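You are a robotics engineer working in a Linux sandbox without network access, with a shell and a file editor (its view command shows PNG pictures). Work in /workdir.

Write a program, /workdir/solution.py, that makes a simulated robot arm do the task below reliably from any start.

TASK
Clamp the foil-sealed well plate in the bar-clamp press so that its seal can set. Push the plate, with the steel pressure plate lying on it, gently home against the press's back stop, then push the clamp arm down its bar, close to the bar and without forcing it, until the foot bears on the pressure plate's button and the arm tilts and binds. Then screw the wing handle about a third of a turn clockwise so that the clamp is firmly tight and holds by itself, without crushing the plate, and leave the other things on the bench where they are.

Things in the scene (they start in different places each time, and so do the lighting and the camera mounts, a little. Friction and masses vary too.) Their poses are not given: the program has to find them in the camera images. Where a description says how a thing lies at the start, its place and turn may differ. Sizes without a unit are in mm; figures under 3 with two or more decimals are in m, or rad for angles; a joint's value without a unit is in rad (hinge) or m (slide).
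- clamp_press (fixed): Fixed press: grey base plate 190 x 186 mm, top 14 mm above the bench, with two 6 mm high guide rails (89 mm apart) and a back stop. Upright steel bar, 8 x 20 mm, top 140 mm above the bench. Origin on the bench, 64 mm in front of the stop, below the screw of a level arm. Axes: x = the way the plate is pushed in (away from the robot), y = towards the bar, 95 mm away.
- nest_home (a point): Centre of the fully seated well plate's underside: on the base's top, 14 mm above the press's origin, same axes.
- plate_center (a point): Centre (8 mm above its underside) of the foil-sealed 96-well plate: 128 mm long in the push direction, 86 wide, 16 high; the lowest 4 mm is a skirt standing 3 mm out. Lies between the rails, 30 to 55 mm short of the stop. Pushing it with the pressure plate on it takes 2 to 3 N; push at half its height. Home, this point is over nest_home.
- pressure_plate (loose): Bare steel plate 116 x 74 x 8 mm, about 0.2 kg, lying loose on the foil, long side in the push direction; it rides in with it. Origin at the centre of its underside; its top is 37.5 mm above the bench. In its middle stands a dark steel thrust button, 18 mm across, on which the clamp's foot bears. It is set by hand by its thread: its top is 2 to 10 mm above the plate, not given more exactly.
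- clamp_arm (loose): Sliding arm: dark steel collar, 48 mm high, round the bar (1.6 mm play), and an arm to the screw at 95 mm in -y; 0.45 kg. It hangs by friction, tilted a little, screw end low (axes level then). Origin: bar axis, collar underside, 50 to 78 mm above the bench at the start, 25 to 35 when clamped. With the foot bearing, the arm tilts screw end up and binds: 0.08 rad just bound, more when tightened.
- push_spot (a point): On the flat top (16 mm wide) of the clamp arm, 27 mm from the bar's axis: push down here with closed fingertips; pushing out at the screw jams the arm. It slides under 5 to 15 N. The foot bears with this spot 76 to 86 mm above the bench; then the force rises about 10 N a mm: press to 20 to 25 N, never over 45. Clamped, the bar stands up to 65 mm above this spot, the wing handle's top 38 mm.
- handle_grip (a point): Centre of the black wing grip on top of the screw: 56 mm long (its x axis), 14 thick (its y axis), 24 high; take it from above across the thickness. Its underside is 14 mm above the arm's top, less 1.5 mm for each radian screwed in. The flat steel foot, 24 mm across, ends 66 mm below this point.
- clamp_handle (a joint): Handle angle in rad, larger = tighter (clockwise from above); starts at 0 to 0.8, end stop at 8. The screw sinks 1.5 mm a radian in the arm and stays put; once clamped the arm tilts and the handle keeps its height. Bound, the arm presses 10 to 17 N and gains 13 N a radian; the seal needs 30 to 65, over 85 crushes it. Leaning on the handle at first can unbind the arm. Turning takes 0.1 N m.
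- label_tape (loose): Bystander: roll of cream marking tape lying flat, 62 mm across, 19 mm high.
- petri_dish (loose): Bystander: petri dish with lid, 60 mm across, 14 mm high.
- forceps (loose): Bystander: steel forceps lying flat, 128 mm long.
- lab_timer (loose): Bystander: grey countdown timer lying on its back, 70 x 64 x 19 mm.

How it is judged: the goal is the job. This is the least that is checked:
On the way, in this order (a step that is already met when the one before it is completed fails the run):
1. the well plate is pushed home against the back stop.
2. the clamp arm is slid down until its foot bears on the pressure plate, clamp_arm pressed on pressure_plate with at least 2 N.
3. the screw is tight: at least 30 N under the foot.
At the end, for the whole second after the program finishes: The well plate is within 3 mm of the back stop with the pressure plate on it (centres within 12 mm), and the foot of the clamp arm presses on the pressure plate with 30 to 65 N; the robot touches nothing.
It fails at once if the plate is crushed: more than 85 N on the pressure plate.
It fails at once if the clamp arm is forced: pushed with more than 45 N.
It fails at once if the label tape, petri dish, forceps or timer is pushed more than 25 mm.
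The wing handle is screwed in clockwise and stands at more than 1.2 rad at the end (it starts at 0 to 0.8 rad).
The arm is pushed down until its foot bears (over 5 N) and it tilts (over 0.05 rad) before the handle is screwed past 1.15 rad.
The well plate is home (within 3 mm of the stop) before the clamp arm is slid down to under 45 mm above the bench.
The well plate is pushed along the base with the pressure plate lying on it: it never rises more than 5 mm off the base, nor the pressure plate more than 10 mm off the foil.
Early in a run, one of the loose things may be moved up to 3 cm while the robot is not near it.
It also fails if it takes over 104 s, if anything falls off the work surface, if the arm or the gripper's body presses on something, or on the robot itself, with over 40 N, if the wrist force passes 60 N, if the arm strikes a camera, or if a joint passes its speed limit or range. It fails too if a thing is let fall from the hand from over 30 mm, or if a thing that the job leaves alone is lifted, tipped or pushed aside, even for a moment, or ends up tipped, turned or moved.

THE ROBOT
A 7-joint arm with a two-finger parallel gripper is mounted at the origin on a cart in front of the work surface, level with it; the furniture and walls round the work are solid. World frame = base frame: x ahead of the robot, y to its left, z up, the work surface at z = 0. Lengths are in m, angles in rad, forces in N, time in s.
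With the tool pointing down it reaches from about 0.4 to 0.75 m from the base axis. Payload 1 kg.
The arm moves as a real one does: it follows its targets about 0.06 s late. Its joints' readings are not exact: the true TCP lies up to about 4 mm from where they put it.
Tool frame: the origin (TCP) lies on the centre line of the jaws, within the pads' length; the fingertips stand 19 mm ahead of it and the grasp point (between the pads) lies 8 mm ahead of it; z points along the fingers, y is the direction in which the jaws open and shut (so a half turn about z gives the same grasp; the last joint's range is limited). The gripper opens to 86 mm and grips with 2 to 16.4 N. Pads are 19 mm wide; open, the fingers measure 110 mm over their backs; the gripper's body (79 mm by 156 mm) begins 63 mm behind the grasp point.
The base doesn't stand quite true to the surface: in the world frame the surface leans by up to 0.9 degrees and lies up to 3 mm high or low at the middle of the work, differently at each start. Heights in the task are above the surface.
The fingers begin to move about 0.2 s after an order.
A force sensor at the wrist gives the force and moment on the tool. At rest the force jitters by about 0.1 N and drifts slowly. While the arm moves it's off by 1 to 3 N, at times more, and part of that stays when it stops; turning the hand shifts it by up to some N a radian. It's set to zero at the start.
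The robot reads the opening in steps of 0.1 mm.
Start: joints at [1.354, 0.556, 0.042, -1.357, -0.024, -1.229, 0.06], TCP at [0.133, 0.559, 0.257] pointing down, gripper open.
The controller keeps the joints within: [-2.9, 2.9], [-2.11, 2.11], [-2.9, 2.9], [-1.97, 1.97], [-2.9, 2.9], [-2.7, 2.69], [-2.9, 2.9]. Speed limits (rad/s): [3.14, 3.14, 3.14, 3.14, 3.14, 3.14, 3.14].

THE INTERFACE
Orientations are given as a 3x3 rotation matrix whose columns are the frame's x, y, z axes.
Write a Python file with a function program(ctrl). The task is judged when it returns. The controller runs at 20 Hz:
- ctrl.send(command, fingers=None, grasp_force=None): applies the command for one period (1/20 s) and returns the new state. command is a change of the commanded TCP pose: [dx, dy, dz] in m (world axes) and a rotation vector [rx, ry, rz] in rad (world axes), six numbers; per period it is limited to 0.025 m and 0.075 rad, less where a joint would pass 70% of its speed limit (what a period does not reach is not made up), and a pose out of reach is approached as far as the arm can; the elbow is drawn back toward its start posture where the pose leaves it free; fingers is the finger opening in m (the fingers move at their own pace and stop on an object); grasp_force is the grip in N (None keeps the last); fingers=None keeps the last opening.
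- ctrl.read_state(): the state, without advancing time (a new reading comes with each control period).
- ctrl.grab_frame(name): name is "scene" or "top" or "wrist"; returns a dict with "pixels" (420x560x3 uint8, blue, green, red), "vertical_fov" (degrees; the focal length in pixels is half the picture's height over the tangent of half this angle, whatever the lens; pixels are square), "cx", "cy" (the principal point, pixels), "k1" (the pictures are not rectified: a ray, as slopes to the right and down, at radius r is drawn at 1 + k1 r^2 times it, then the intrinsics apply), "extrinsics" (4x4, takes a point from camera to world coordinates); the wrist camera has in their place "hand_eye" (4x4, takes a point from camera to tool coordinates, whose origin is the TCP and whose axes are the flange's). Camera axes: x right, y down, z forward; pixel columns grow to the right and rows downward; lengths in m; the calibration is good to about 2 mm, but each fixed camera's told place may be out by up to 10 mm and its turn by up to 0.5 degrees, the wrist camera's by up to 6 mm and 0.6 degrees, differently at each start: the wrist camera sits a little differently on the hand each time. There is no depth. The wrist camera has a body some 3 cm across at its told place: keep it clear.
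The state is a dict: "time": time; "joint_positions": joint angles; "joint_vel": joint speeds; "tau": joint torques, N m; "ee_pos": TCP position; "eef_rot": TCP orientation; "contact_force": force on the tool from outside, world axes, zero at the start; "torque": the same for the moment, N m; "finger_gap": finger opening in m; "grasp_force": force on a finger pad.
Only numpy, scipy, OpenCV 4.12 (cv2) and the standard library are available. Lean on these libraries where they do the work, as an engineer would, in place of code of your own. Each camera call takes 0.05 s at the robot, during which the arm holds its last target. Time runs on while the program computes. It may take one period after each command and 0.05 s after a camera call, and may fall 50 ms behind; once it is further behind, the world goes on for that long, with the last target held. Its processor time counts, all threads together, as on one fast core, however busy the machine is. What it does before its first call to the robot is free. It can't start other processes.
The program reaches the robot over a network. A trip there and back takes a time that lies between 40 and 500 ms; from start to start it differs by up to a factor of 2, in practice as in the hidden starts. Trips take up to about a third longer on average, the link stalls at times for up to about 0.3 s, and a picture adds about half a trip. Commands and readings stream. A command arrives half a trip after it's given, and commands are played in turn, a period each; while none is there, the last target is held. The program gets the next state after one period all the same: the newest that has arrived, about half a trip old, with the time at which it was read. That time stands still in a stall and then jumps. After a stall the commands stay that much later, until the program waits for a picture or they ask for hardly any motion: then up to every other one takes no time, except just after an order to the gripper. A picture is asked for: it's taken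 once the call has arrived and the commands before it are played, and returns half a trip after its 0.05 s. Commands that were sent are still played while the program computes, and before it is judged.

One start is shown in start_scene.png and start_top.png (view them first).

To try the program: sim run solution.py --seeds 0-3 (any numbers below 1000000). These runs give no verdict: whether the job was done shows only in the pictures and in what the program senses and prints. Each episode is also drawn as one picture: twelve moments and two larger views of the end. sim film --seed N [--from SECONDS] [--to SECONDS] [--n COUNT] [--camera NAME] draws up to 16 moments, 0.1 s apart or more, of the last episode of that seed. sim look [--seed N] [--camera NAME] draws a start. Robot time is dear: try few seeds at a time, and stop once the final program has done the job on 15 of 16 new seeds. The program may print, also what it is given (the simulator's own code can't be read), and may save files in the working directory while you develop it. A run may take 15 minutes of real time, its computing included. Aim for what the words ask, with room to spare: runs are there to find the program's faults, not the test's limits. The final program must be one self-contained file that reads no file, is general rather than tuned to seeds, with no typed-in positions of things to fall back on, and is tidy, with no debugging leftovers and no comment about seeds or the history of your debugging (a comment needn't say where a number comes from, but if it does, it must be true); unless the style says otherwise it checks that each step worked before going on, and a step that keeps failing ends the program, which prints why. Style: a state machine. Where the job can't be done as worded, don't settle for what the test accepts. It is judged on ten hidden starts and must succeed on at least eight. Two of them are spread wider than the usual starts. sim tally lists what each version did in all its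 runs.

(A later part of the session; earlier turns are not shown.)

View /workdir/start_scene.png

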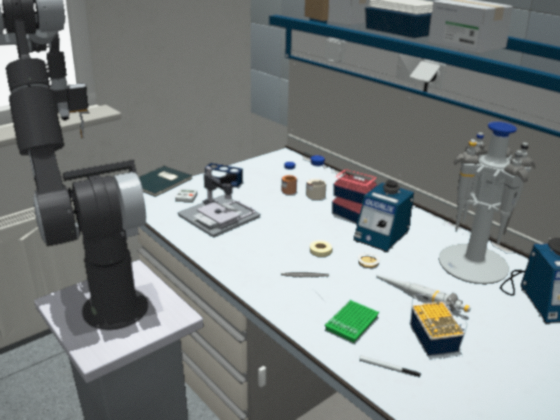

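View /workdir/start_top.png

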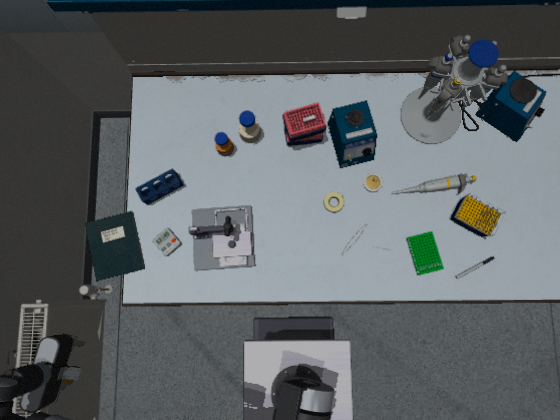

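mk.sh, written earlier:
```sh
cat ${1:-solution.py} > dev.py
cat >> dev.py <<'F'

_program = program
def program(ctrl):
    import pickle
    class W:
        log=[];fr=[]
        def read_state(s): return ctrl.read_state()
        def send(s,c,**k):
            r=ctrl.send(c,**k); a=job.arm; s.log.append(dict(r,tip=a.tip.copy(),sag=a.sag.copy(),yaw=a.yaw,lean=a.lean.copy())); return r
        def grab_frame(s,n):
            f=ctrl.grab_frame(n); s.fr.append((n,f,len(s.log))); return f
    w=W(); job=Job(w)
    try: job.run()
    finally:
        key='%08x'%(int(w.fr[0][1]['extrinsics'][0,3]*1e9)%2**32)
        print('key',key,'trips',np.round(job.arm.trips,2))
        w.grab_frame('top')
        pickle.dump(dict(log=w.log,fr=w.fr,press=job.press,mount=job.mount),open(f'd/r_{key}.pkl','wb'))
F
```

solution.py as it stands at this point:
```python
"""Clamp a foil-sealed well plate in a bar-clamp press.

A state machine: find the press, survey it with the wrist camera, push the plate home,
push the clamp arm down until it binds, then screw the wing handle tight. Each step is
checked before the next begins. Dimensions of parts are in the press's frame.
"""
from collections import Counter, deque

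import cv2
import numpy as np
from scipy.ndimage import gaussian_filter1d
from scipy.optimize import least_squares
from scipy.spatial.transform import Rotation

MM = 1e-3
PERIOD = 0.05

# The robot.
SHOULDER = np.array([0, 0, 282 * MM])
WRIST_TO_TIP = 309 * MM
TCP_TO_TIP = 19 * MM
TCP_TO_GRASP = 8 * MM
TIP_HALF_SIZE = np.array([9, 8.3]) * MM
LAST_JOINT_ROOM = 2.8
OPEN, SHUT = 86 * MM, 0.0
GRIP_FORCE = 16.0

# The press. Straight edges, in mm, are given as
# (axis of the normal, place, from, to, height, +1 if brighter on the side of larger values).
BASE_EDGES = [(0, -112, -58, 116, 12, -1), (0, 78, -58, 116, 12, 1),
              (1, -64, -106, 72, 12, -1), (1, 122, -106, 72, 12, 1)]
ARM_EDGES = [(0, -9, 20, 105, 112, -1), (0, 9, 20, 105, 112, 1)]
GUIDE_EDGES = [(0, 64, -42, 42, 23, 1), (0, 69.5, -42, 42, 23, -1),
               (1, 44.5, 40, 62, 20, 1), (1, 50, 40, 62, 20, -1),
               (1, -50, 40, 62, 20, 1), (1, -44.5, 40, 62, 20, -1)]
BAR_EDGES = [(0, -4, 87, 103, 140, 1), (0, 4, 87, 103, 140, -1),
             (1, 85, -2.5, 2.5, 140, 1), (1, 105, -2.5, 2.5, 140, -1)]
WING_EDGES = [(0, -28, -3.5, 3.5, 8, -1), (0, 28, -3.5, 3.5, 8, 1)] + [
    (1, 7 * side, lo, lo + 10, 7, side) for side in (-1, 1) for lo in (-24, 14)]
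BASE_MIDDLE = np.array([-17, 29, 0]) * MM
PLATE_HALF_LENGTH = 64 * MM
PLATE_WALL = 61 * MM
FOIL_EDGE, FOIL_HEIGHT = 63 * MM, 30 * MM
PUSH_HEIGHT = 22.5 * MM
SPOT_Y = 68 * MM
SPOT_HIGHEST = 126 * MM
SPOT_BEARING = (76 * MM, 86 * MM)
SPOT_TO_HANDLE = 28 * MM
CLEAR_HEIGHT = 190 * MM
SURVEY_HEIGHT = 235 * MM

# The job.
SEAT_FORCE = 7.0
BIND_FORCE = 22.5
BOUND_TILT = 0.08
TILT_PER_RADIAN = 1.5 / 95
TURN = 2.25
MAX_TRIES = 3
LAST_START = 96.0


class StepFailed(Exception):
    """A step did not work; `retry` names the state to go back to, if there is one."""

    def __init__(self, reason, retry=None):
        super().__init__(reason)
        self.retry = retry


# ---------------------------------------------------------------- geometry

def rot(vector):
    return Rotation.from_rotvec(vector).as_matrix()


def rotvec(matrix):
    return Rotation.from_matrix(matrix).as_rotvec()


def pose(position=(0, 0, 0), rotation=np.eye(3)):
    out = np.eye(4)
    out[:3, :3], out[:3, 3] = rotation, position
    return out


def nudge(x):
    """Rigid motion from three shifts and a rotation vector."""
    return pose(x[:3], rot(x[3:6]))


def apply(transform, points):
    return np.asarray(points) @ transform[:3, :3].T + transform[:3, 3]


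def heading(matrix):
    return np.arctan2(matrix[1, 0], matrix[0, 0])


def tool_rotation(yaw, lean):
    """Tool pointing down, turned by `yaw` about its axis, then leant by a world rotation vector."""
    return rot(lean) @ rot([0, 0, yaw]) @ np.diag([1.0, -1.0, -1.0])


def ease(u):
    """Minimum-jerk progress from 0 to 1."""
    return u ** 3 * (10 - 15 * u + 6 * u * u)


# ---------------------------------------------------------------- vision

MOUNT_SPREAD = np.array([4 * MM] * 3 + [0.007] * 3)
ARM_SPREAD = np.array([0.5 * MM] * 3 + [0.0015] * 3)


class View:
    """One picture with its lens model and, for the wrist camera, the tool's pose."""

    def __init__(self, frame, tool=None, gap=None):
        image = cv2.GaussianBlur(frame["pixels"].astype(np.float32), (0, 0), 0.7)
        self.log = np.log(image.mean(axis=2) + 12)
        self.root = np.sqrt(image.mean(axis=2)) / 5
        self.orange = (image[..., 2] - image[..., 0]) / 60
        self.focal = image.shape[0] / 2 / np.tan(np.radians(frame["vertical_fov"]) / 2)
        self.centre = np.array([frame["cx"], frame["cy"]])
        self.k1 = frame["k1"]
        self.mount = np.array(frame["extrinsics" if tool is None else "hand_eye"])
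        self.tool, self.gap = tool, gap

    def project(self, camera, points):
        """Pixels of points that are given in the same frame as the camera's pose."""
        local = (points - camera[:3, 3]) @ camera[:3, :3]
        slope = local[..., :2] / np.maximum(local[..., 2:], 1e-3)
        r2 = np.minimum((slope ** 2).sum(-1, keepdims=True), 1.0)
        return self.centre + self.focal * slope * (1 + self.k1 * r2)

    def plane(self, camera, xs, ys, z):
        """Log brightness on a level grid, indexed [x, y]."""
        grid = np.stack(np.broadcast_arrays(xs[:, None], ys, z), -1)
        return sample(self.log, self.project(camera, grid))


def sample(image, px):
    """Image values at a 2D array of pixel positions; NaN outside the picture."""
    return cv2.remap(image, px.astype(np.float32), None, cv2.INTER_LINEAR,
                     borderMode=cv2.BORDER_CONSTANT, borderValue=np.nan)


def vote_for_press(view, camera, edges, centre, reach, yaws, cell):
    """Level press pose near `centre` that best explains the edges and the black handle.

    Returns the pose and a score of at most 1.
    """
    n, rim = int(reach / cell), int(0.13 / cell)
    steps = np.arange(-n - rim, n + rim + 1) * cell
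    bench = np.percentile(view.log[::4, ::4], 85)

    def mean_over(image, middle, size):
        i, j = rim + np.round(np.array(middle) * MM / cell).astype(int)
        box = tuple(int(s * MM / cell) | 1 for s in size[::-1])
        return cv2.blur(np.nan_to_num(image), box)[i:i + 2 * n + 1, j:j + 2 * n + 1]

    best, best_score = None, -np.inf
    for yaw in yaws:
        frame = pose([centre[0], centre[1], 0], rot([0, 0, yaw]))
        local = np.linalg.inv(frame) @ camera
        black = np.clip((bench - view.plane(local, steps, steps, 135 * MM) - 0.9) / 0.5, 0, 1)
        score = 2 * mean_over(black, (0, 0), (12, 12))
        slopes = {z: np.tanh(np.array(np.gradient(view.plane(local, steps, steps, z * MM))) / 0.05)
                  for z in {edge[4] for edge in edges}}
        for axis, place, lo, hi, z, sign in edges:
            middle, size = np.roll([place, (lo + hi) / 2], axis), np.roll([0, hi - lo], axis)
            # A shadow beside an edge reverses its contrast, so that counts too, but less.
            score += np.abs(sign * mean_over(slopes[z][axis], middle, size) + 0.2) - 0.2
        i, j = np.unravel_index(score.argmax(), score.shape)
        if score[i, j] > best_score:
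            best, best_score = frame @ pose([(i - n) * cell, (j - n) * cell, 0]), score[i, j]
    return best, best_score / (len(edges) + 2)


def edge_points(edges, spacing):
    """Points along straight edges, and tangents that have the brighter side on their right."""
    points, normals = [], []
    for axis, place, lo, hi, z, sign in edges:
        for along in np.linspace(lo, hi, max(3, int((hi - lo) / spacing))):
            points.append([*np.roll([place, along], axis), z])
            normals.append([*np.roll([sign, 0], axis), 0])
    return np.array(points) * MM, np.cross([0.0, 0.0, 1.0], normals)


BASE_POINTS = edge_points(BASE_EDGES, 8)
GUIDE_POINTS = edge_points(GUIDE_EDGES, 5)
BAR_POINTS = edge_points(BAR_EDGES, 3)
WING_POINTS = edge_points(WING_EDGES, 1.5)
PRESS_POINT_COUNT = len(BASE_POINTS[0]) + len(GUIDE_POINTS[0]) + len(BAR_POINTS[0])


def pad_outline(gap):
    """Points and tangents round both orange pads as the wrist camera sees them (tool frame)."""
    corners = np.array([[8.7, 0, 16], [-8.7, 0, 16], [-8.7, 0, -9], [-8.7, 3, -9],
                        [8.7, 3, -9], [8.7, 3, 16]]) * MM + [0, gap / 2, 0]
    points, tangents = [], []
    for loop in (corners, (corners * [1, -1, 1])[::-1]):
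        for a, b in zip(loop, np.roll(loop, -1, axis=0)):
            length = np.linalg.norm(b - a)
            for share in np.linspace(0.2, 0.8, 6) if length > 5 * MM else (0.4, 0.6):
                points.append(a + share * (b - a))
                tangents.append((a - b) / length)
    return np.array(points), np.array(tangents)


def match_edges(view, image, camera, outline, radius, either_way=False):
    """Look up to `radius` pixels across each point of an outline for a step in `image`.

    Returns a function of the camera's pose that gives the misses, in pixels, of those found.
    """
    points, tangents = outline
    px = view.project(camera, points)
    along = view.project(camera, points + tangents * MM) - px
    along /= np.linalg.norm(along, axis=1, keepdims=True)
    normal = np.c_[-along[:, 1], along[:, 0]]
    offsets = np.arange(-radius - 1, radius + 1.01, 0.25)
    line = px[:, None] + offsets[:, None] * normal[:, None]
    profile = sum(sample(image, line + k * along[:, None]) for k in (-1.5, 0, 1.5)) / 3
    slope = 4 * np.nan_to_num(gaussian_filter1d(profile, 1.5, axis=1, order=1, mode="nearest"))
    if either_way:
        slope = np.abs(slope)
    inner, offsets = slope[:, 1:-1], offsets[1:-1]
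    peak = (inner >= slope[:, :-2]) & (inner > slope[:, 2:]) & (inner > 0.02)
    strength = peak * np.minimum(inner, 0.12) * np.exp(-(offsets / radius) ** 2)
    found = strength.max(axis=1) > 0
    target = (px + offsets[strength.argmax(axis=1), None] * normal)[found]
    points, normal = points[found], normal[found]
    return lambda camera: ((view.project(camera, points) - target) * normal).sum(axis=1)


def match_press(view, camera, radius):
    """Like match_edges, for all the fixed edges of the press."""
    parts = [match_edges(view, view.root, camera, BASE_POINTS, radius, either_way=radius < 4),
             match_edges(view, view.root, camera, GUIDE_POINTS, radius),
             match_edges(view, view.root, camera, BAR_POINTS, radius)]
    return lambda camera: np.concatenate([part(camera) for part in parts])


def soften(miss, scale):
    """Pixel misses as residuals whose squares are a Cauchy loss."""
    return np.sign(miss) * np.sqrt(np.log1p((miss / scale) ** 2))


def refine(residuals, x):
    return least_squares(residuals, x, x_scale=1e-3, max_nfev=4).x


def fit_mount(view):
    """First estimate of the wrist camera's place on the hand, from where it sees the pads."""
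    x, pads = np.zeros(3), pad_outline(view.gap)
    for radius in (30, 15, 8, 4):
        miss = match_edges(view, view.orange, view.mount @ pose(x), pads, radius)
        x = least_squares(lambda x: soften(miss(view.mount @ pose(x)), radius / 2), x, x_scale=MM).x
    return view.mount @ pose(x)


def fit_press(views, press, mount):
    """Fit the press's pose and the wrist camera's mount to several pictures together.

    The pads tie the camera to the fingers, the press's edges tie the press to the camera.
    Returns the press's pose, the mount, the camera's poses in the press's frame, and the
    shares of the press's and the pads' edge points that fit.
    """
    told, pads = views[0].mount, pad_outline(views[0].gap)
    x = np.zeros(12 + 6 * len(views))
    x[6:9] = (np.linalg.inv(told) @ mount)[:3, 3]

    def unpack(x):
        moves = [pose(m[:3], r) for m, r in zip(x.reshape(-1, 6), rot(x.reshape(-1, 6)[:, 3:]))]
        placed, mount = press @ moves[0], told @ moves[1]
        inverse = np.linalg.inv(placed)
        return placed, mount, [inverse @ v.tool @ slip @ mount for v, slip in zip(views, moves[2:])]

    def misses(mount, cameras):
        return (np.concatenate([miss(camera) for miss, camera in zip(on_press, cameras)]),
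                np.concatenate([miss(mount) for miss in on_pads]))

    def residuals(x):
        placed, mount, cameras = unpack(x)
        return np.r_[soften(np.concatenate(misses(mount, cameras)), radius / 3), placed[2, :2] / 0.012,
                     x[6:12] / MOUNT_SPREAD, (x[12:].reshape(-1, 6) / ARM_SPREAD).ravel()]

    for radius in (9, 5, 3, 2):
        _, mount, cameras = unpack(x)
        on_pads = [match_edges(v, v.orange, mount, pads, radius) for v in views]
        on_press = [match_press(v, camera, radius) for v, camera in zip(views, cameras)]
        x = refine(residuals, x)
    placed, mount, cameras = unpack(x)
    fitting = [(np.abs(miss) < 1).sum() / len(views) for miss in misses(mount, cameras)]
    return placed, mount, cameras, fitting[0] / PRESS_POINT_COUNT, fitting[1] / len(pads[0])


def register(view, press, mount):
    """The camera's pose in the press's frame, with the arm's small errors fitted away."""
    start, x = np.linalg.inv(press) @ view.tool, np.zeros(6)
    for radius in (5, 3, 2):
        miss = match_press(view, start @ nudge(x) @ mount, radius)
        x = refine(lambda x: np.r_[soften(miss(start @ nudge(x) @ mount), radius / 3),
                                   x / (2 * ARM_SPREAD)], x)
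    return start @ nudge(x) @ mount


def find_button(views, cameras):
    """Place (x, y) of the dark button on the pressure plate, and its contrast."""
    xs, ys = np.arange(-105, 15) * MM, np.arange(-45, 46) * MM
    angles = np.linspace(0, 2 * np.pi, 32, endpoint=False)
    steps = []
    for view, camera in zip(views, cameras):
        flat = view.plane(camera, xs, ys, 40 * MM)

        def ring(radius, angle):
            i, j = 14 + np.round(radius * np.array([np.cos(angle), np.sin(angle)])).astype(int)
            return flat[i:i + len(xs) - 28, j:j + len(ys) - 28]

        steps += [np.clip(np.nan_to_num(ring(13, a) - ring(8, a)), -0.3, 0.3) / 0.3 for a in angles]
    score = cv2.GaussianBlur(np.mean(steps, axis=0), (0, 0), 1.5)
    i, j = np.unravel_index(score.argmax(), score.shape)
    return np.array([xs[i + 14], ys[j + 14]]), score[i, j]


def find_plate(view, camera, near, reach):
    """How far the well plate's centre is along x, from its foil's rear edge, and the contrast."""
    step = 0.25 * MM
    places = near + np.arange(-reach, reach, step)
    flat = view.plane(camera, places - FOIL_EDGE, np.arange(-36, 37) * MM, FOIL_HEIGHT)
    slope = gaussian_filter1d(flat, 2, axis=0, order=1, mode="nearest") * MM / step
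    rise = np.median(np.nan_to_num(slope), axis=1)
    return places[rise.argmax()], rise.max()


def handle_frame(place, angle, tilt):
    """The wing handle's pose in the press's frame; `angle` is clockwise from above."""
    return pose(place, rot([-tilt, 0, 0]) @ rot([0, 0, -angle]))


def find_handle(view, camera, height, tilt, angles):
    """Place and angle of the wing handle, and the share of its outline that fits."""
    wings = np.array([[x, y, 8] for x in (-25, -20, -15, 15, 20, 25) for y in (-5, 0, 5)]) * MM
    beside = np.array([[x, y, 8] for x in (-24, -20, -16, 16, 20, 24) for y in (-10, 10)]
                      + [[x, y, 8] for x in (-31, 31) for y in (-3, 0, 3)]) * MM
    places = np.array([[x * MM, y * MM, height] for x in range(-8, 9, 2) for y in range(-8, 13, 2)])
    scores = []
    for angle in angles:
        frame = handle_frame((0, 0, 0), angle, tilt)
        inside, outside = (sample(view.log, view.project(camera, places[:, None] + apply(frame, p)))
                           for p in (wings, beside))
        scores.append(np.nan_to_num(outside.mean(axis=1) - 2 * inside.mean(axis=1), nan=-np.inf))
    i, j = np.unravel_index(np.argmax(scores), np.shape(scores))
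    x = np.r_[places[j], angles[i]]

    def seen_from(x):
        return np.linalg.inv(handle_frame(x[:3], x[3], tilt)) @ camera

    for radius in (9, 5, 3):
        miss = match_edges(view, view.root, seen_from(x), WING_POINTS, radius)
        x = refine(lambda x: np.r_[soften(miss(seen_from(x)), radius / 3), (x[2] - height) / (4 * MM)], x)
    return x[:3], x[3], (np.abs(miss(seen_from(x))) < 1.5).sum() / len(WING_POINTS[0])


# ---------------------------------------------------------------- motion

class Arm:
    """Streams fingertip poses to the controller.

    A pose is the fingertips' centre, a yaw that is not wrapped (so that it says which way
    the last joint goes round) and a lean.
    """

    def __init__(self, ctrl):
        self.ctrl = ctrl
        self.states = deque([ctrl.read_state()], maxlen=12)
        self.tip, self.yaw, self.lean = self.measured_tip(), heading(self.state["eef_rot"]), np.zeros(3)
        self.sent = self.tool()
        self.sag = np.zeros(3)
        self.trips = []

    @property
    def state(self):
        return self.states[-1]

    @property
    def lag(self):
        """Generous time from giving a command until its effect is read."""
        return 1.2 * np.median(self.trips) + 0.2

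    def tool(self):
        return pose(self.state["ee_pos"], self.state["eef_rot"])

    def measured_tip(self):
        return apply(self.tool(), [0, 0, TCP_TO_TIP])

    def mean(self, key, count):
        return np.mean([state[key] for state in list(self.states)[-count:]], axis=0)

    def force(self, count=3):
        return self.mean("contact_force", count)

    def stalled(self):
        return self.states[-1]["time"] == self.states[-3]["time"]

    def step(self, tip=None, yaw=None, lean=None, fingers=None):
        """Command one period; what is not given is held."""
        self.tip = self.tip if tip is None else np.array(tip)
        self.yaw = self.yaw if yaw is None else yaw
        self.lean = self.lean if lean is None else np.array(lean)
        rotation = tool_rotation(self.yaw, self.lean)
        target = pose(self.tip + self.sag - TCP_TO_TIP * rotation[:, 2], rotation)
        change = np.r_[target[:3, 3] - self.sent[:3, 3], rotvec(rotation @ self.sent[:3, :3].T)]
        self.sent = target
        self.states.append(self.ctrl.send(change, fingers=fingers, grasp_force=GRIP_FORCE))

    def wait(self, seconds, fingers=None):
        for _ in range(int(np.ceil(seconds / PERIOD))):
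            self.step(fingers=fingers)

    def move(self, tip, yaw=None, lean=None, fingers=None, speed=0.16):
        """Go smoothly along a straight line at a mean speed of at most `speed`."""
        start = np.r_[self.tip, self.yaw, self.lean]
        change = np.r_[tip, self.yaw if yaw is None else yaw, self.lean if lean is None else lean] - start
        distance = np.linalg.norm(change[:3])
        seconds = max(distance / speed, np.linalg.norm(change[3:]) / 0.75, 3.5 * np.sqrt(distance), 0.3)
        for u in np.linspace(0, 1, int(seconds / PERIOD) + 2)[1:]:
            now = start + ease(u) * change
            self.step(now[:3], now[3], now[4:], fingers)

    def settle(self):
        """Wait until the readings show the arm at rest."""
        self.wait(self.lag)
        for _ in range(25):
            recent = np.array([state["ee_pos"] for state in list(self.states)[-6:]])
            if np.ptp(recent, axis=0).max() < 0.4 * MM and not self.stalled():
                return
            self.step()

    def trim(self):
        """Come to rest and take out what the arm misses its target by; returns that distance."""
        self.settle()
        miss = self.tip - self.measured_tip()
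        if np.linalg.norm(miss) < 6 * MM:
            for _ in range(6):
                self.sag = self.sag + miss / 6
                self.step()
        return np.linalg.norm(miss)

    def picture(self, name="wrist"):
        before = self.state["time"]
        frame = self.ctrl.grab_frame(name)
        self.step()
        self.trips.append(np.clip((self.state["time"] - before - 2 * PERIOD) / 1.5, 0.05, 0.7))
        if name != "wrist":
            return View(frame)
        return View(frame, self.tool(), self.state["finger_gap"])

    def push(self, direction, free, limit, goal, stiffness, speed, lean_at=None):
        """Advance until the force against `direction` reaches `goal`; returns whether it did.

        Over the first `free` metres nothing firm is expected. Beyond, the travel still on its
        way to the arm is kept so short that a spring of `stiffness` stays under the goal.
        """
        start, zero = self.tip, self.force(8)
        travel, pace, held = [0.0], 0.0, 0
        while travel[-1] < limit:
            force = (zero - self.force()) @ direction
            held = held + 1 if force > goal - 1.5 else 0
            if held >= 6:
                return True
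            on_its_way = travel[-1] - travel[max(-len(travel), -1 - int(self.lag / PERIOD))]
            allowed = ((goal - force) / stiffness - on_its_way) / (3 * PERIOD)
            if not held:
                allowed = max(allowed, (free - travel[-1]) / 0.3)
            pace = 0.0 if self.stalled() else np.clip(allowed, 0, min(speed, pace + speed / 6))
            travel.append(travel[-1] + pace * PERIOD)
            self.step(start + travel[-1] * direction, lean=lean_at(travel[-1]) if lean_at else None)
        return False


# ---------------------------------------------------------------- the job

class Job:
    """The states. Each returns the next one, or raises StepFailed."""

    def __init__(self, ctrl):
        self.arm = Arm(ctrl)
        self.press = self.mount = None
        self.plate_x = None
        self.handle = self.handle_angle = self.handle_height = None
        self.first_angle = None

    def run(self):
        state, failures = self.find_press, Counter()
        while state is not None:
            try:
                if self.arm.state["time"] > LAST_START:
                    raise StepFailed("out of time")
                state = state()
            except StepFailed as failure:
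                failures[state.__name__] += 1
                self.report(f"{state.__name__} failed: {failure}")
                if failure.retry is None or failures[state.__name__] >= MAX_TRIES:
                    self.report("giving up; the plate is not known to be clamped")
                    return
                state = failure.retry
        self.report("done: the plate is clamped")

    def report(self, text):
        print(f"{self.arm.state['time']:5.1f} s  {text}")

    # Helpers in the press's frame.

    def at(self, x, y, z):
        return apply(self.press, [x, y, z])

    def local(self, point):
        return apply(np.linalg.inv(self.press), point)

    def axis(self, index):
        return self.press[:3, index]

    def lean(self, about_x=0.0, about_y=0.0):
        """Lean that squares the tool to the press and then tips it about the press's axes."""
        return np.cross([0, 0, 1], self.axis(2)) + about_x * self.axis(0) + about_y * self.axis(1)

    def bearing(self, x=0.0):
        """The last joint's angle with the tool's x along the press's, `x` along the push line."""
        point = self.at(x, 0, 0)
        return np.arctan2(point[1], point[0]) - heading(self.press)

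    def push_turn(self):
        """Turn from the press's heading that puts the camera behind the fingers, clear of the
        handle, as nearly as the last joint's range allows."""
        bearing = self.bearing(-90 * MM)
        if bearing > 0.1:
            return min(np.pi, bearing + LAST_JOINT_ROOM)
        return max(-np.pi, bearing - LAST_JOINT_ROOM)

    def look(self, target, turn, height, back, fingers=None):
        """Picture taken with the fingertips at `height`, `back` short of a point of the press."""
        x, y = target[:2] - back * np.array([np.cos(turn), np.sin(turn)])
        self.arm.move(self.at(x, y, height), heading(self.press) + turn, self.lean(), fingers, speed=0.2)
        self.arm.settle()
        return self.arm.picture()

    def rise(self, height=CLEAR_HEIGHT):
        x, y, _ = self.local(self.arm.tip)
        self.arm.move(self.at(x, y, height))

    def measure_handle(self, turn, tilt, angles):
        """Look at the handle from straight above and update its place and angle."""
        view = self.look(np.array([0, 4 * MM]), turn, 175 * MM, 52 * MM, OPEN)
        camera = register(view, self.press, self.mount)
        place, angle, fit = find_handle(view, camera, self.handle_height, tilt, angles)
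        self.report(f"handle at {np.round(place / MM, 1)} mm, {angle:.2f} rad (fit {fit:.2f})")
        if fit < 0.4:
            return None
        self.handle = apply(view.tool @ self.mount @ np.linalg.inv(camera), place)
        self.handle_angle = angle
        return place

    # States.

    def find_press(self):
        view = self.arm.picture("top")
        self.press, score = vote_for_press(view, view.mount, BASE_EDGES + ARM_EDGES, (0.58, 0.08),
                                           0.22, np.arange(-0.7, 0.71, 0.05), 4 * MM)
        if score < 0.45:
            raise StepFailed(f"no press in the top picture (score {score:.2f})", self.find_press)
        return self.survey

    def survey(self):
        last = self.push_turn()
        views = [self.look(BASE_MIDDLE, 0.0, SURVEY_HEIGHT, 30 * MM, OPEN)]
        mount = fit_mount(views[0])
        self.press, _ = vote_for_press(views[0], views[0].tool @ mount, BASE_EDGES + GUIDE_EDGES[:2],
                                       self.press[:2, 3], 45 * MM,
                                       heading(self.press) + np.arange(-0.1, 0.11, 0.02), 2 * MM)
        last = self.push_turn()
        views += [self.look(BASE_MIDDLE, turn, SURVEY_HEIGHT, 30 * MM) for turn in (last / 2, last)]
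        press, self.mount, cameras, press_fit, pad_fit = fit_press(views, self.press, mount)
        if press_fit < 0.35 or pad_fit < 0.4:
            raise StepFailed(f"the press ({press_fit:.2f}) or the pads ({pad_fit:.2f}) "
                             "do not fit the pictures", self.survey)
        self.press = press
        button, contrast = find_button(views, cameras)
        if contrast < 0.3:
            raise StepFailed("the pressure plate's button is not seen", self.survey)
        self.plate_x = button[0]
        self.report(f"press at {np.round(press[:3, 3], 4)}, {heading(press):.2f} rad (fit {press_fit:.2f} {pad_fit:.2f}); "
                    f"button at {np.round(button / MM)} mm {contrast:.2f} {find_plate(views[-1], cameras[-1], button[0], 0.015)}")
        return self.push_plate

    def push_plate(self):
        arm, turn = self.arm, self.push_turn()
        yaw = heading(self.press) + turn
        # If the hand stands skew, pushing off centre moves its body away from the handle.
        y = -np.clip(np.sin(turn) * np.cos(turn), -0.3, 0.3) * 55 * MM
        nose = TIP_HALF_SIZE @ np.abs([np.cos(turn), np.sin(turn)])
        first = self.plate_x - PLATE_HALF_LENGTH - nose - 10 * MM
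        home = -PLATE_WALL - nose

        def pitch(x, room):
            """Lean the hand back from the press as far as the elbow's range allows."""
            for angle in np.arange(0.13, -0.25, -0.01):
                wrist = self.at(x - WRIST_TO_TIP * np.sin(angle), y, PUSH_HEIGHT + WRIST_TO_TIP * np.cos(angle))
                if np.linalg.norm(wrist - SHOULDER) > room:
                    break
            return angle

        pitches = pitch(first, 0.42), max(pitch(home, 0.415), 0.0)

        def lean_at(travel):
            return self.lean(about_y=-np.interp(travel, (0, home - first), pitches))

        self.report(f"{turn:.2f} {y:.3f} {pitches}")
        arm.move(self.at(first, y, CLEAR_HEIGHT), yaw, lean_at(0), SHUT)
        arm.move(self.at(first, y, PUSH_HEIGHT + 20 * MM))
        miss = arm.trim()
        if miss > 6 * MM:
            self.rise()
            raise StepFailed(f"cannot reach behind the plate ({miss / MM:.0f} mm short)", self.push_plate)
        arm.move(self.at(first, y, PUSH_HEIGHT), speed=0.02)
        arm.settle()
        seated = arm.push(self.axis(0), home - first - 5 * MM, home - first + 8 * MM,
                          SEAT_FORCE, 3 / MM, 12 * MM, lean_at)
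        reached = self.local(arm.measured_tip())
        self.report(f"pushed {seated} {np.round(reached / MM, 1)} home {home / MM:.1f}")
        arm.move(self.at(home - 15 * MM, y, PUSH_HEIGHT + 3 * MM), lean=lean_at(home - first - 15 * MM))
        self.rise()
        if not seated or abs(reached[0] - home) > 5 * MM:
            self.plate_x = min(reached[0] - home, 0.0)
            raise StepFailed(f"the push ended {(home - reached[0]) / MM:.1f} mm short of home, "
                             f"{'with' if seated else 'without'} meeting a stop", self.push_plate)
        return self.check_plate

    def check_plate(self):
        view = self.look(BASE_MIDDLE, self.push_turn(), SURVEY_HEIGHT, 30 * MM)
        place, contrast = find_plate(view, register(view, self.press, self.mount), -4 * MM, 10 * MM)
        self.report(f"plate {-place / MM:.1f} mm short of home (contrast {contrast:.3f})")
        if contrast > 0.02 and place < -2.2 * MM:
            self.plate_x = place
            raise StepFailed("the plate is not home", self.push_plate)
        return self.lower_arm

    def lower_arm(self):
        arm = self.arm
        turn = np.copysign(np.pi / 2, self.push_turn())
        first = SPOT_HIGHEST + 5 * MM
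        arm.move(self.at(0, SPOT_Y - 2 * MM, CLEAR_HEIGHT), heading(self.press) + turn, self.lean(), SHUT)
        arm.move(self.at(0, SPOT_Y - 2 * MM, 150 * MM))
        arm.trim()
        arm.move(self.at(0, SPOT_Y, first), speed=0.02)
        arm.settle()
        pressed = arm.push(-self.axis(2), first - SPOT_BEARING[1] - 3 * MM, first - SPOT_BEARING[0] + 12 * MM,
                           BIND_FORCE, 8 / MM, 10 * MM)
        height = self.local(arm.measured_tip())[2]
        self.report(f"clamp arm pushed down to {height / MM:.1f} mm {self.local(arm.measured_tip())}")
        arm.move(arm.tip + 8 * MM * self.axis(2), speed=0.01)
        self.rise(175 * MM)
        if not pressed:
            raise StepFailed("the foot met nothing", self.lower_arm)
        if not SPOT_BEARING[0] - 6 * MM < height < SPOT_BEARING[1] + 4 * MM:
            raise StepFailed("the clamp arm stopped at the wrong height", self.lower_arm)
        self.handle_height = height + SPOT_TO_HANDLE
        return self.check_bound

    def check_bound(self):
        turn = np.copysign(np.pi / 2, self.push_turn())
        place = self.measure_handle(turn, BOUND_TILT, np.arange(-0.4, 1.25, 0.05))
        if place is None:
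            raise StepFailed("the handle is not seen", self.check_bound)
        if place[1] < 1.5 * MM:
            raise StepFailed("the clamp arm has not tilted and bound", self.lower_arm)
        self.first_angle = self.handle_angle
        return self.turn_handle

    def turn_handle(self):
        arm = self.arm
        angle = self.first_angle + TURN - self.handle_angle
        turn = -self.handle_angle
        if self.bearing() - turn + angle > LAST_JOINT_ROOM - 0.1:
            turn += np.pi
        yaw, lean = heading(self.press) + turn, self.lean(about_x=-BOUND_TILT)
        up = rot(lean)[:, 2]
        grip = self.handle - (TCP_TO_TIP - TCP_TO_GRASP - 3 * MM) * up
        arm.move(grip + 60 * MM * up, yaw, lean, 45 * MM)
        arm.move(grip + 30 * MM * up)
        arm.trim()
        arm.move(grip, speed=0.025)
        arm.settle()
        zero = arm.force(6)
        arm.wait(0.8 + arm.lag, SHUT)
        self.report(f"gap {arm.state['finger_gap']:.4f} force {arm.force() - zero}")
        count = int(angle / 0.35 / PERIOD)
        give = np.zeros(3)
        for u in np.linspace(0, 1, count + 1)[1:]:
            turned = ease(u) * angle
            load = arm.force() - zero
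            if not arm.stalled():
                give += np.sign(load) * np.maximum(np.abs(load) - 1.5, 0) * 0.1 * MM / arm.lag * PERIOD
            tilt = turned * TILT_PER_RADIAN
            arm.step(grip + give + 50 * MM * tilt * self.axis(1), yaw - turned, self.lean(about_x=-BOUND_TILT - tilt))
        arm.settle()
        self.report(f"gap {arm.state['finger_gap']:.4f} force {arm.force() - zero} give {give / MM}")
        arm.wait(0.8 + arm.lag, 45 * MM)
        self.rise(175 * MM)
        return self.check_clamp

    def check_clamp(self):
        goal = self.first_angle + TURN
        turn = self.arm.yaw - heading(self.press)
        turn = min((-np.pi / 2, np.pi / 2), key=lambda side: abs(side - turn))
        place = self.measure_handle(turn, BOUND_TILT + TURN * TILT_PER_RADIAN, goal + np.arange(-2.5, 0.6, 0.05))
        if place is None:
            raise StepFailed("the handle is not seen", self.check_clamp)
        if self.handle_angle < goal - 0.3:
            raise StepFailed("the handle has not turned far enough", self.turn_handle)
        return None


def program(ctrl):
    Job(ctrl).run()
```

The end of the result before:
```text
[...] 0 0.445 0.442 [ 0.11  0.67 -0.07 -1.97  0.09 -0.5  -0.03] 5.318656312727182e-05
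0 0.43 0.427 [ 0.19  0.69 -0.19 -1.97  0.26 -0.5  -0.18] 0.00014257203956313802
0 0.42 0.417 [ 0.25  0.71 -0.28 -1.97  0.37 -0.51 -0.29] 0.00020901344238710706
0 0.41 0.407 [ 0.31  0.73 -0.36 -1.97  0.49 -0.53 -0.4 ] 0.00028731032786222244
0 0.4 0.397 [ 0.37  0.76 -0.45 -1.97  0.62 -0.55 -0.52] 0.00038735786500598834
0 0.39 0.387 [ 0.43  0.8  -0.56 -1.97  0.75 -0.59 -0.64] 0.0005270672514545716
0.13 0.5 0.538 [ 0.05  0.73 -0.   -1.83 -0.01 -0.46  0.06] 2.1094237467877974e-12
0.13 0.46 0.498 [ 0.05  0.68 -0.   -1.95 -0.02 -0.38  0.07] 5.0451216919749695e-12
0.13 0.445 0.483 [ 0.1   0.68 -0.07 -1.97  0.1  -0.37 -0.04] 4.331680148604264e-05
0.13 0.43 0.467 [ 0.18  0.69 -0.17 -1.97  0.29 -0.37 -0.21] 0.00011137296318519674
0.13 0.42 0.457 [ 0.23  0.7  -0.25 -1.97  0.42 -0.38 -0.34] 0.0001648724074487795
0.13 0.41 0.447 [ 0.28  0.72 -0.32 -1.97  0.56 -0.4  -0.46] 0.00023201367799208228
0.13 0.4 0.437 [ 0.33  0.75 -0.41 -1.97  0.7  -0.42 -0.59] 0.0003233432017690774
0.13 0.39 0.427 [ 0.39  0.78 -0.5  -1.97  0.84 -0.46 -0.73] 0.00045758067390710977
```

```bash
cd /workdir; python3 - <<'E'
s=open('solution.py').read()
def rep(a,b):
    global s
    assert s.count(a)==1,a
    s=s.replace(a,b)
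def between(a,b,new):
    global s
    i=s.index(a);j=s.index(b,i);s=s[:i]+new+s[j:]
rep("from collections import Counter, deque\n","from collections import Counter, deque, namedtuple\nfrom itertools import product\n")
rep("LAST_JOINT_ROOM = 2.8\n","""BODY_CENTRE = np.array([0, 0, -134]) * MM  # from the fingertips, in the tool's axes
BODY_HALF_SIZE = np.array([39.5, 78, 60]) * MM
LAST_JOINT_ROOM = 2.83
FOLDED_REACH = 452 * MM  # shoulder to wrist; any nearer and the elbow swings aside
NEAREST_REACH = 395 * MM
SWING_PER_METRE = 11.5  # what that swing takes from the last joint's angle
""")
rep("OPEN, SHUT = 86 * MM, 0.0","OPEN, AJAR, SHUT = 86 * MM, 50 * MM, 0.0")
rep("WING_EDGES = [(0, -28, -3.5, 3.5, 8, -1), (0, 28, -3.5, 3.5, 8, 1)]","WING_EDGES = [(0, -27.5, -3.5, 3.5, 7, -1), (0, 27.5, -3.5, 3.5, 7, 1)]")
rep("BASE_MIDDLE =","""# Points on the side of the raised clamp arm and its handle that faces the robot.
OVERHEAD = np.array([(x, y, z) for z in (100, 130, 160) for x, y in
                     [(-28, -7), (-29, 7), (-24, 17), (-15, 25), (-12, -12)]]
                    + [(-10, y, z) for y in range(20, 115, 10) for z in (95, 126)]) * MM
BASE_MIDDLE =""")
rep("SPOT_HIGHEST = 126 * MM\n","BAR_TOP = 140 * MM\n")
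rep("TURN = 2.25\n","TURN = 2.25\nWING_PLAY = 0.33  # the pads hold the round hub and can slip this far before they meet the wings\nWING_LEAD = 0.18\n")
rep('''    def push(self, direction''','''    def push(self, direction''')
rep('''            if not held:
                allowed''','''            if force < 0.8 * goal:
                allowed''')
rep("# ---------------------------------------------------------------- the job\n",'''Posture = namedtuple("Posture", "turn y first home pitches")


def bearing(press, point):
    """Roughly the last joint's angle with the tool over a point, its x along the press's."""
    x, y, _ = apply(press, point)
    return np.arctan2(y, x) - heading(press) + 0.03


def plan_push(press, plate_x, sides):
    """The hand's posture for pushing the plate home.

    The camera goes behind the fingers, the hand turning round to one of `sides`, as far as
    the last joint allows. Of the postures within reach, the one is taken that keeps the
    gripper's body clear of the clamp arm and its handle with the least elbow swing.
    """
    def reach(x, y, pitch):
        wrist = [x - WRIST_TO_TIP * np.sin(pitch), y, PUSH_HEIGHT + WRIST_TO_TIP * np.cos(pitch)]
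        return np.linalg.norm(apply(press, wrist) - SHOULDER)

    best, best_score = None, -np.inf
    first = plate_x - PLATE_HALF_LENGTH - 21 * MM
    for side, y, pitch in product(sides, np.arange(-20, 21, 10) * MM, np.arange(-0.03, 0.19, 0.03)):
        nearest = reach(-PLATE_WALL - 10 * MM, y, pitch)
        if nearest < NEAREST_REACH:
            continue
        shortfall = min(nearest, FOLDED_REACH) - reach(first, y, pitch)
        first_pitch = pitch - max(shortfall, 0) / WRIST_TO_TIP
        swing = SWING_PER_METRE * max(FOLDED_REACH - nearest, 0)
        angles = [bearing(press, [x, y, 0]) for x in (first, -PLATE_WALL)]
        if side > 0:
            turn = min(np.pi, min(angles) - swing + LAST_JOINT_ROOM)
        else:
            turn = max(-np.pi, max(angles) - LAST_JOINT_ROOM)
        home = -PLATE_WALL - TIP_HALF_SIZE @ np.abs([np.cos(turn), np.sin(turn)])
        local = (OVERHEAD - [home, y, PUSH_HEIGHT]) @ tool_rotation(turn, [0, -pitch, 0])
        clearance = (np.abs(local - BODY_CENTRE) - BODY_HALF_SIZE).max(axis=1).min()
        score = min(clearance, 13 * MM) + 0.05 * (clearance - abs(y)) - 6 * MM * swing
        if score > best_score:
            best, best_score = Posture(turn, y, first, home, (first_pitch, pitch)), score
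            plan_push.dbg = (round(clearance * 1e3, 1), round(swing, 2))
    if best is None:
        raise StepFailed("the press stands too near the robot to push the plate in")
    return best


# ---------------------------------------------------------------- the job
''')
between("    def bearing(self, x=0.0):","    def look(","")
rep("        self.plate_x = None\n","        self.plate_x = self.posture = self.side = None\n")
rep("""        last = self.push_turn()
        views = [""","        views = [")
rep("""        last = self.push_turn()
        views += [""","""        last = plan_push(self.press, -45 * MM, (-1, 1)).turn
        self.side = np.sign(last)
        views += [""")
between("    def push_plate(self):","        arm.move(self.at(first, y, CLEAR_HEIGHT)",'''    def push_plate(self):
        arm = self.arm
        self.posture = plan_push(self.press, self.plate_x, [self.side])
        turn, y, first, home, pitches = self.posture
        yaw = heading(self.press) + turn

        def lean_at(travel):
            return self.lean(about_y=-np.interp(travel, (0, home - first), pitches))

        self.report(f"{turn:.2f} {y:.3f} {np.round(pitches, 2)} {plan_push.dbg}")
''')
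rep("self.look(BASE_MIDDLE, self.push_turn(), SURVEY_HEIGHT, 30 * MM)","self.look(BASE_MIDDLE, self.side * 2.4, SURVEY_HEIGHT, 15 * MM)")
between("        turn = np.copysign(np.pi / 2, self.push_turn())\n        first","        pressed = arm.push",'''        first = BAR_TOP + 5 * MM
        arm.move(self.at(0, SPOT_Y, first + 5 * MM), heading(self.press) + self.side * np.pi / 2, self.lean(), SHUT)
        arm.trim()
        arm.move(self.at(0, SPOT_Y, first))
''')
rep("BIND_FORCE, 8 / MM, 10 * MM)","BIND_FORCE, 5 / MM, 11 * MM)")
rep('''        turn = np.copysign(np.pi / 2, self.push_turn())
        place = self.measure_handle(turn,''','''        place = self.measure_handle(self.side * np.pi / 2,''')
rep("place[1] < 1.5 * MM","place[1] < -1.5 * MM")
between("    def turn_handle(self):","    def check_clamp",'''    def turn_handle(self):
        arm = self.arm
        angle = self.first_angle + TURN - self.handle_angle + WING_PLAY - WING_LEAD
        turn = -self.handle_angle - WING_LEAD
        joint = bearing(self.press, [0, 0, 0]) - turn
        # Of the two equal grasps, take the one that centres the turn in the last joint's range.
        turn += np.pi * np.round((joint + angle / 2) / np.pi)
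        yaw, lean = heading(self.press) + turn, self.lean(about_x=-BOUND_TILT)
        up = rot(lean)[:, 2]
        grip = self.handle - (TCP_TO_TIP - TCP_TO_GRASP - 3 * MM) * up
        arm.move(grip + 60 * MM * up, yaw, lean, AJAR)
        arm.move(grip + 8 * MM * up, speed=0.04)
        arm.trim()
        arm.move(grip, speed=0.015)
        arm.settle()
        zero, idle, give = arm.force(8), arm.mean("torque", 8), np.zeros(3)

        def follow(turned, fingers=None):
            """Hold the hand at an angle, giving way to the handle and pulling on it slightly."""
            load = arm.force() - zero
            if arm.state["finger_gap"] < 25 * MM and not arm.stalled():
                give[:] += (load + HANDLE_PULL * up) * HANDLE_GIVE * PERIOD / arm.lag
            tilt = turned * TILT_PER_RADIAN
            arm.step(grip + give + 28 * MM * tilt * self.axis(1), yaw - turned,
                     self.lean(about_x=-BOUND_TILT - tilt), fingers)
            return (arm.state["torque"] - idle) @ -arm.state["eef_rot"][:, 2]

        for _ in range(int((0.7 + arm.lag) / PERIOD)):
            follow(0.0, SHUT)
        self.report(f"gap {arm.state['finger_gap']:.4f} force {arm.force() - zero}")
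        count = int((1 + angle / 0.45) / PERIOD)
        turned = angle * (1 - np.cos(np.linspace(0, np.pi, count))) / 2
        torque = [follow(a) for a in np.r_[turned, np.full(int(arm.lag / PERIOD), angle)]]
        self.report(f"gap {arm.state['finger_gap']:.4f} force {arm.force() - zero} give {give / MM} {np.round([np.median(c) for c in np.array_split(torque, 10)], 2)}")
        arm.wait(0.6 + arm.lag, AJAR)
        arm.move(arm.tip + 75 * MM * up)
        return self.check_clamp

''')
rep("WING_LEAD = 0.18\n","WING_LEAD = 0.18\nHANDLE_PULL = 1.5\nHANDLE_GIVE = np.array([0.22, 0.22, 0.1]) * MM\n")
open('solution.py','w').write(s)
E
python3 - <<'E'
from solution import *
for x,y in ((.47,0),(.5,0),(.52,.02),(.5,.1),(.47,.2),(.55,.05),(.62,.05),(.65,.2)):
    for a in (-.3,-.1,.1,.3):
        try:
            p=plan_push(pose([x,y,0],rot([0,0,a])),-.05,(-1,1));print(x,y,a,round(p.turn,2),p.y,np.round(p.pitches,2),*plan_push.dbg)
        except StepFailed as e: print(x,y,a,e)
E
sh mk.sh; sim run dev.py --seeds 18,20,9
```

```text
0.47 0 -0.3 -2.44 -0.02 [-0.19  0.  ] 3.4 0.61
0.47 0 -0.1 -2.72 -0.02 [-0.2  0. ] 6.5 0.59
0.47 0 0.1 -2.96 -0.02 [-0.17  0.03] 7.7 0.64
0.47 0 0.3 -3.14 -0.02 [-0.12  0.06] 6.1 0.64
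0.5 0 -0.3 2.94 0.02 [-0.13  0.06] 9.2 0.3
0.5 0 -0.1 -2.72 -0.02 [-0.11  0.09] 12.7 0.57
0.5 0 0.1 -2.96 -0.02 [-0.08  0.12] 14.3 0.61
0.5 0 0.3 -3.14 -0.01 [-0.04  0.15] 12.6 0.64
0.52 0.02 -0.3 2.95 0.02 [-0.03  0.15] 15.3 0.33
0.52 0.02 -0.1 -2.66 -0.02 [-0.08  0.12] 14.2 0.44
0.52 0.02 0.1 -2.91 -0.02 [-0.11  0.09] 12.6 0.29
0.52 0.02 0.3 -3.1 0.0 [-0.04  0.15] 13.3 0.47
0.5 0.1 -0.3 3.06 0.01 [-0.01  0.15] 13.3 0.38
0.5 0.1 -0.1 2.95 0.02 [-0.1   0.09] 11.3 0.29
0.5 0.1 0.1 -2.72 -0.02 [-0.11  0.09] 12.7 0.45
0.5 0.1 0.3 -2.96 -0.02 [-0.08  0.12] 14.3 0.5
0.47 0.2 -0.3 3.14 0.02 [0.07 0.18] 14.7 0.13
0.47 0.2 -0.1 3.08 0.01 [-0.01  0.15] 13.2 0.36
0.47 0.2 0.1 2.97 0.02 [-0.1   0.09] 11.1 0.28
0.47 0.2 0.3 -2.71 -0.02 [-0.11  0.09] 12.7 0.44
0.55 0.05 -0.3 3.14 0.0 [-0.03  0.15] 12.6 0.04
0.55 0.05 -0.1 2.99 0.01 [-0.05  0.15] 13.6 0.11
0.55 0.05 0.1 -2.85 -0.02 [-0.1   0.09] 12.9 0.0
0.55 0.05 0.3 -3.04 0.0 [-0.05  0.15] 13.4 0.13
0.62 0.05 -0.3 3.14 0.0 [0.18 0.18] 14.7 0.0
0.62 0.05 -0.1 3.06 0.0 [0.14 0.18] 14.6 0.0
0.62 0.05 0.1 -2.82 0.0 [0.12 0.18] 12.7 0.0
0.62 0.05 0.3 -3.04 0.0 [0.14 0.18] 15.5 0.0
0.65 0.2 -0.3 3.14 0.0 [0.18 0.18] 14.7 0.0
0.65 0.2 -0.1 3.14 0.0 [0.18 0.18] 14.7 0.0
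0.65 0.2 0.1 3.08 0.0 [0.18 0.18] 14.7 0.0
0.65 0.2 0.3 -2.82 -0.01 [0.18 0.18] 15.8 0.0
seed 18: ran (68.34 s, 0.35 s of it while the program computed)
  peaks (forces smoothed over 0.04 s; joint_speed as a share of its limit): {'wrist_N': 22.58, 'joint_speed': 0.42}
  printed:
     11.7 s  press at [ 4.831e-01  1.000e-04 -4.000e-04], -0.19 rad (fit 0.88 0.99); button at [-32.   1.] mm 0.54 (np.float64(-0.03324999999999999), np.float32(0.17085493))
     11.7 s  -2.60 -0.020 [-0.12  0.03] (np.float64(7.7), np.float64(0.59))
     23.5 s  pushed True [-73.7 -19.5  22.5] home -73.0
     28.1 s  plate 0.5 mm short of home (contrast 0.163)
     39.1 s  clamp arm pushed down to 82.6 mm [0.00073198 0.06842729 0.08260869]
     42.9 s  handle at [1.300e+00 1.000e-01 1.194e+02] mm, 0.59 rad (fit 0.81)
     53.8 s  gap 0.0157 force [ 0.67023216  0.49213461 -1.05894992]
     60.6 s  gap 0.0155 force [ -2.0085512    2.22581518 -12.72120917] give [-5.60043922  3.03428206  0.58470655] [0.11 0.14 0.19 0.2  0.25 0.27 0.29 0.3  0.32 0.32]
     66.4 s  handle at [ -0.7   2.5 113.2] mm, 3.02 rad (fit 0.69)
     66.4 s  done: the plate is clamped
    key 10117eb7 trips [0.15 0.38 0.25 0.24 0.26 0.26 0.27]
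seed 20: ran (23.79 s, 0.31 s of it while the program computed)
  peaks (forces smoothed over 0.04 s; joint_speed as a share of its limit): {'wrist_N': 5.85, 'joint_speed': 0.42}
  printed:
     10.5 s  press at [ 0.5332  0.1851 -0.0012], 0.03 rad (fit 0.78 0.99); button at [-47.   1.] mm 0.78 (np.float64(-0.057999999999999996), np.float32(0.0012260049))
     10.5 s  3.13 0.000 [0.   0.18] (np.float64(14.7), np.float64(0.07))
     15.1 s  push_plate failed: cannot reach behind the plate (7 mm short)
     15.1 s  3.13 0.000 [0.   0.18] (np.float64(14.7), np.float64(0.07))
     18.8 s  push_plate failed: cannot reach behind the plate (7 mm short)
     18.8 s  3.13 0.000 [0.   0.18] (np.float64(14.7), np.float64(0.07))
     22.1 s  push_plate failed: cannot reach behind the plate (7 mm short)
     22.1 s  giving up; the plate is not known to be clamped
    key 126c841d trips [0.09 0.23 0.14 0.14]
seed 9: ran (25.62 s, 0.37 s of it while the program computed)
  peaks (forces smoothed over 0.04 s; joint_speed as a share of its limit): {'wrist_N': 1.85, 'joint_speed': 0.42}
  printed:
     11.8 s  press at [ 0.5352  0.0346 -0.0025], 0.15 rad (fit 0.93 0.98); button at [-38.   1.] mm 0.74 (np.float64(-0.037999999999999985), np.float32(0.14857927))
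     11.8 s  -2.94 -0.020 [-0.04  0.12] (np.float64(14.5), np.float64(0.15))
     16.6 s  push_plate failed: cannot reach behind the plate (8 mm short)
     16.6 s  -2.94 -0.020 [-0.04  0.12] (np.float64(14.5), np.float64(0.15))
     20.2 s  push_plate failed: cannot reach behind the plate (7 mm short)
     20.2 s  -2.94 -0.020 [-0.04  0.12] (np.float64(14.5), np.float64(0.15))
     23.8 s  push_plate failed: cannot reach behind the plate (7 mm short)
     23.8 s  giving up; the plate is not known to be clamped
    key 12413705 trips [0.14 0.24 0.24 0.23]
seed 9 drawn, picture: /workdir/pics/film_6_9.png
seed 18 drawn, picture: /workdir/pics/film_6_18.png
seed 20 drawn, picture: /workdir/pics/film_6_20.png
3 run
```

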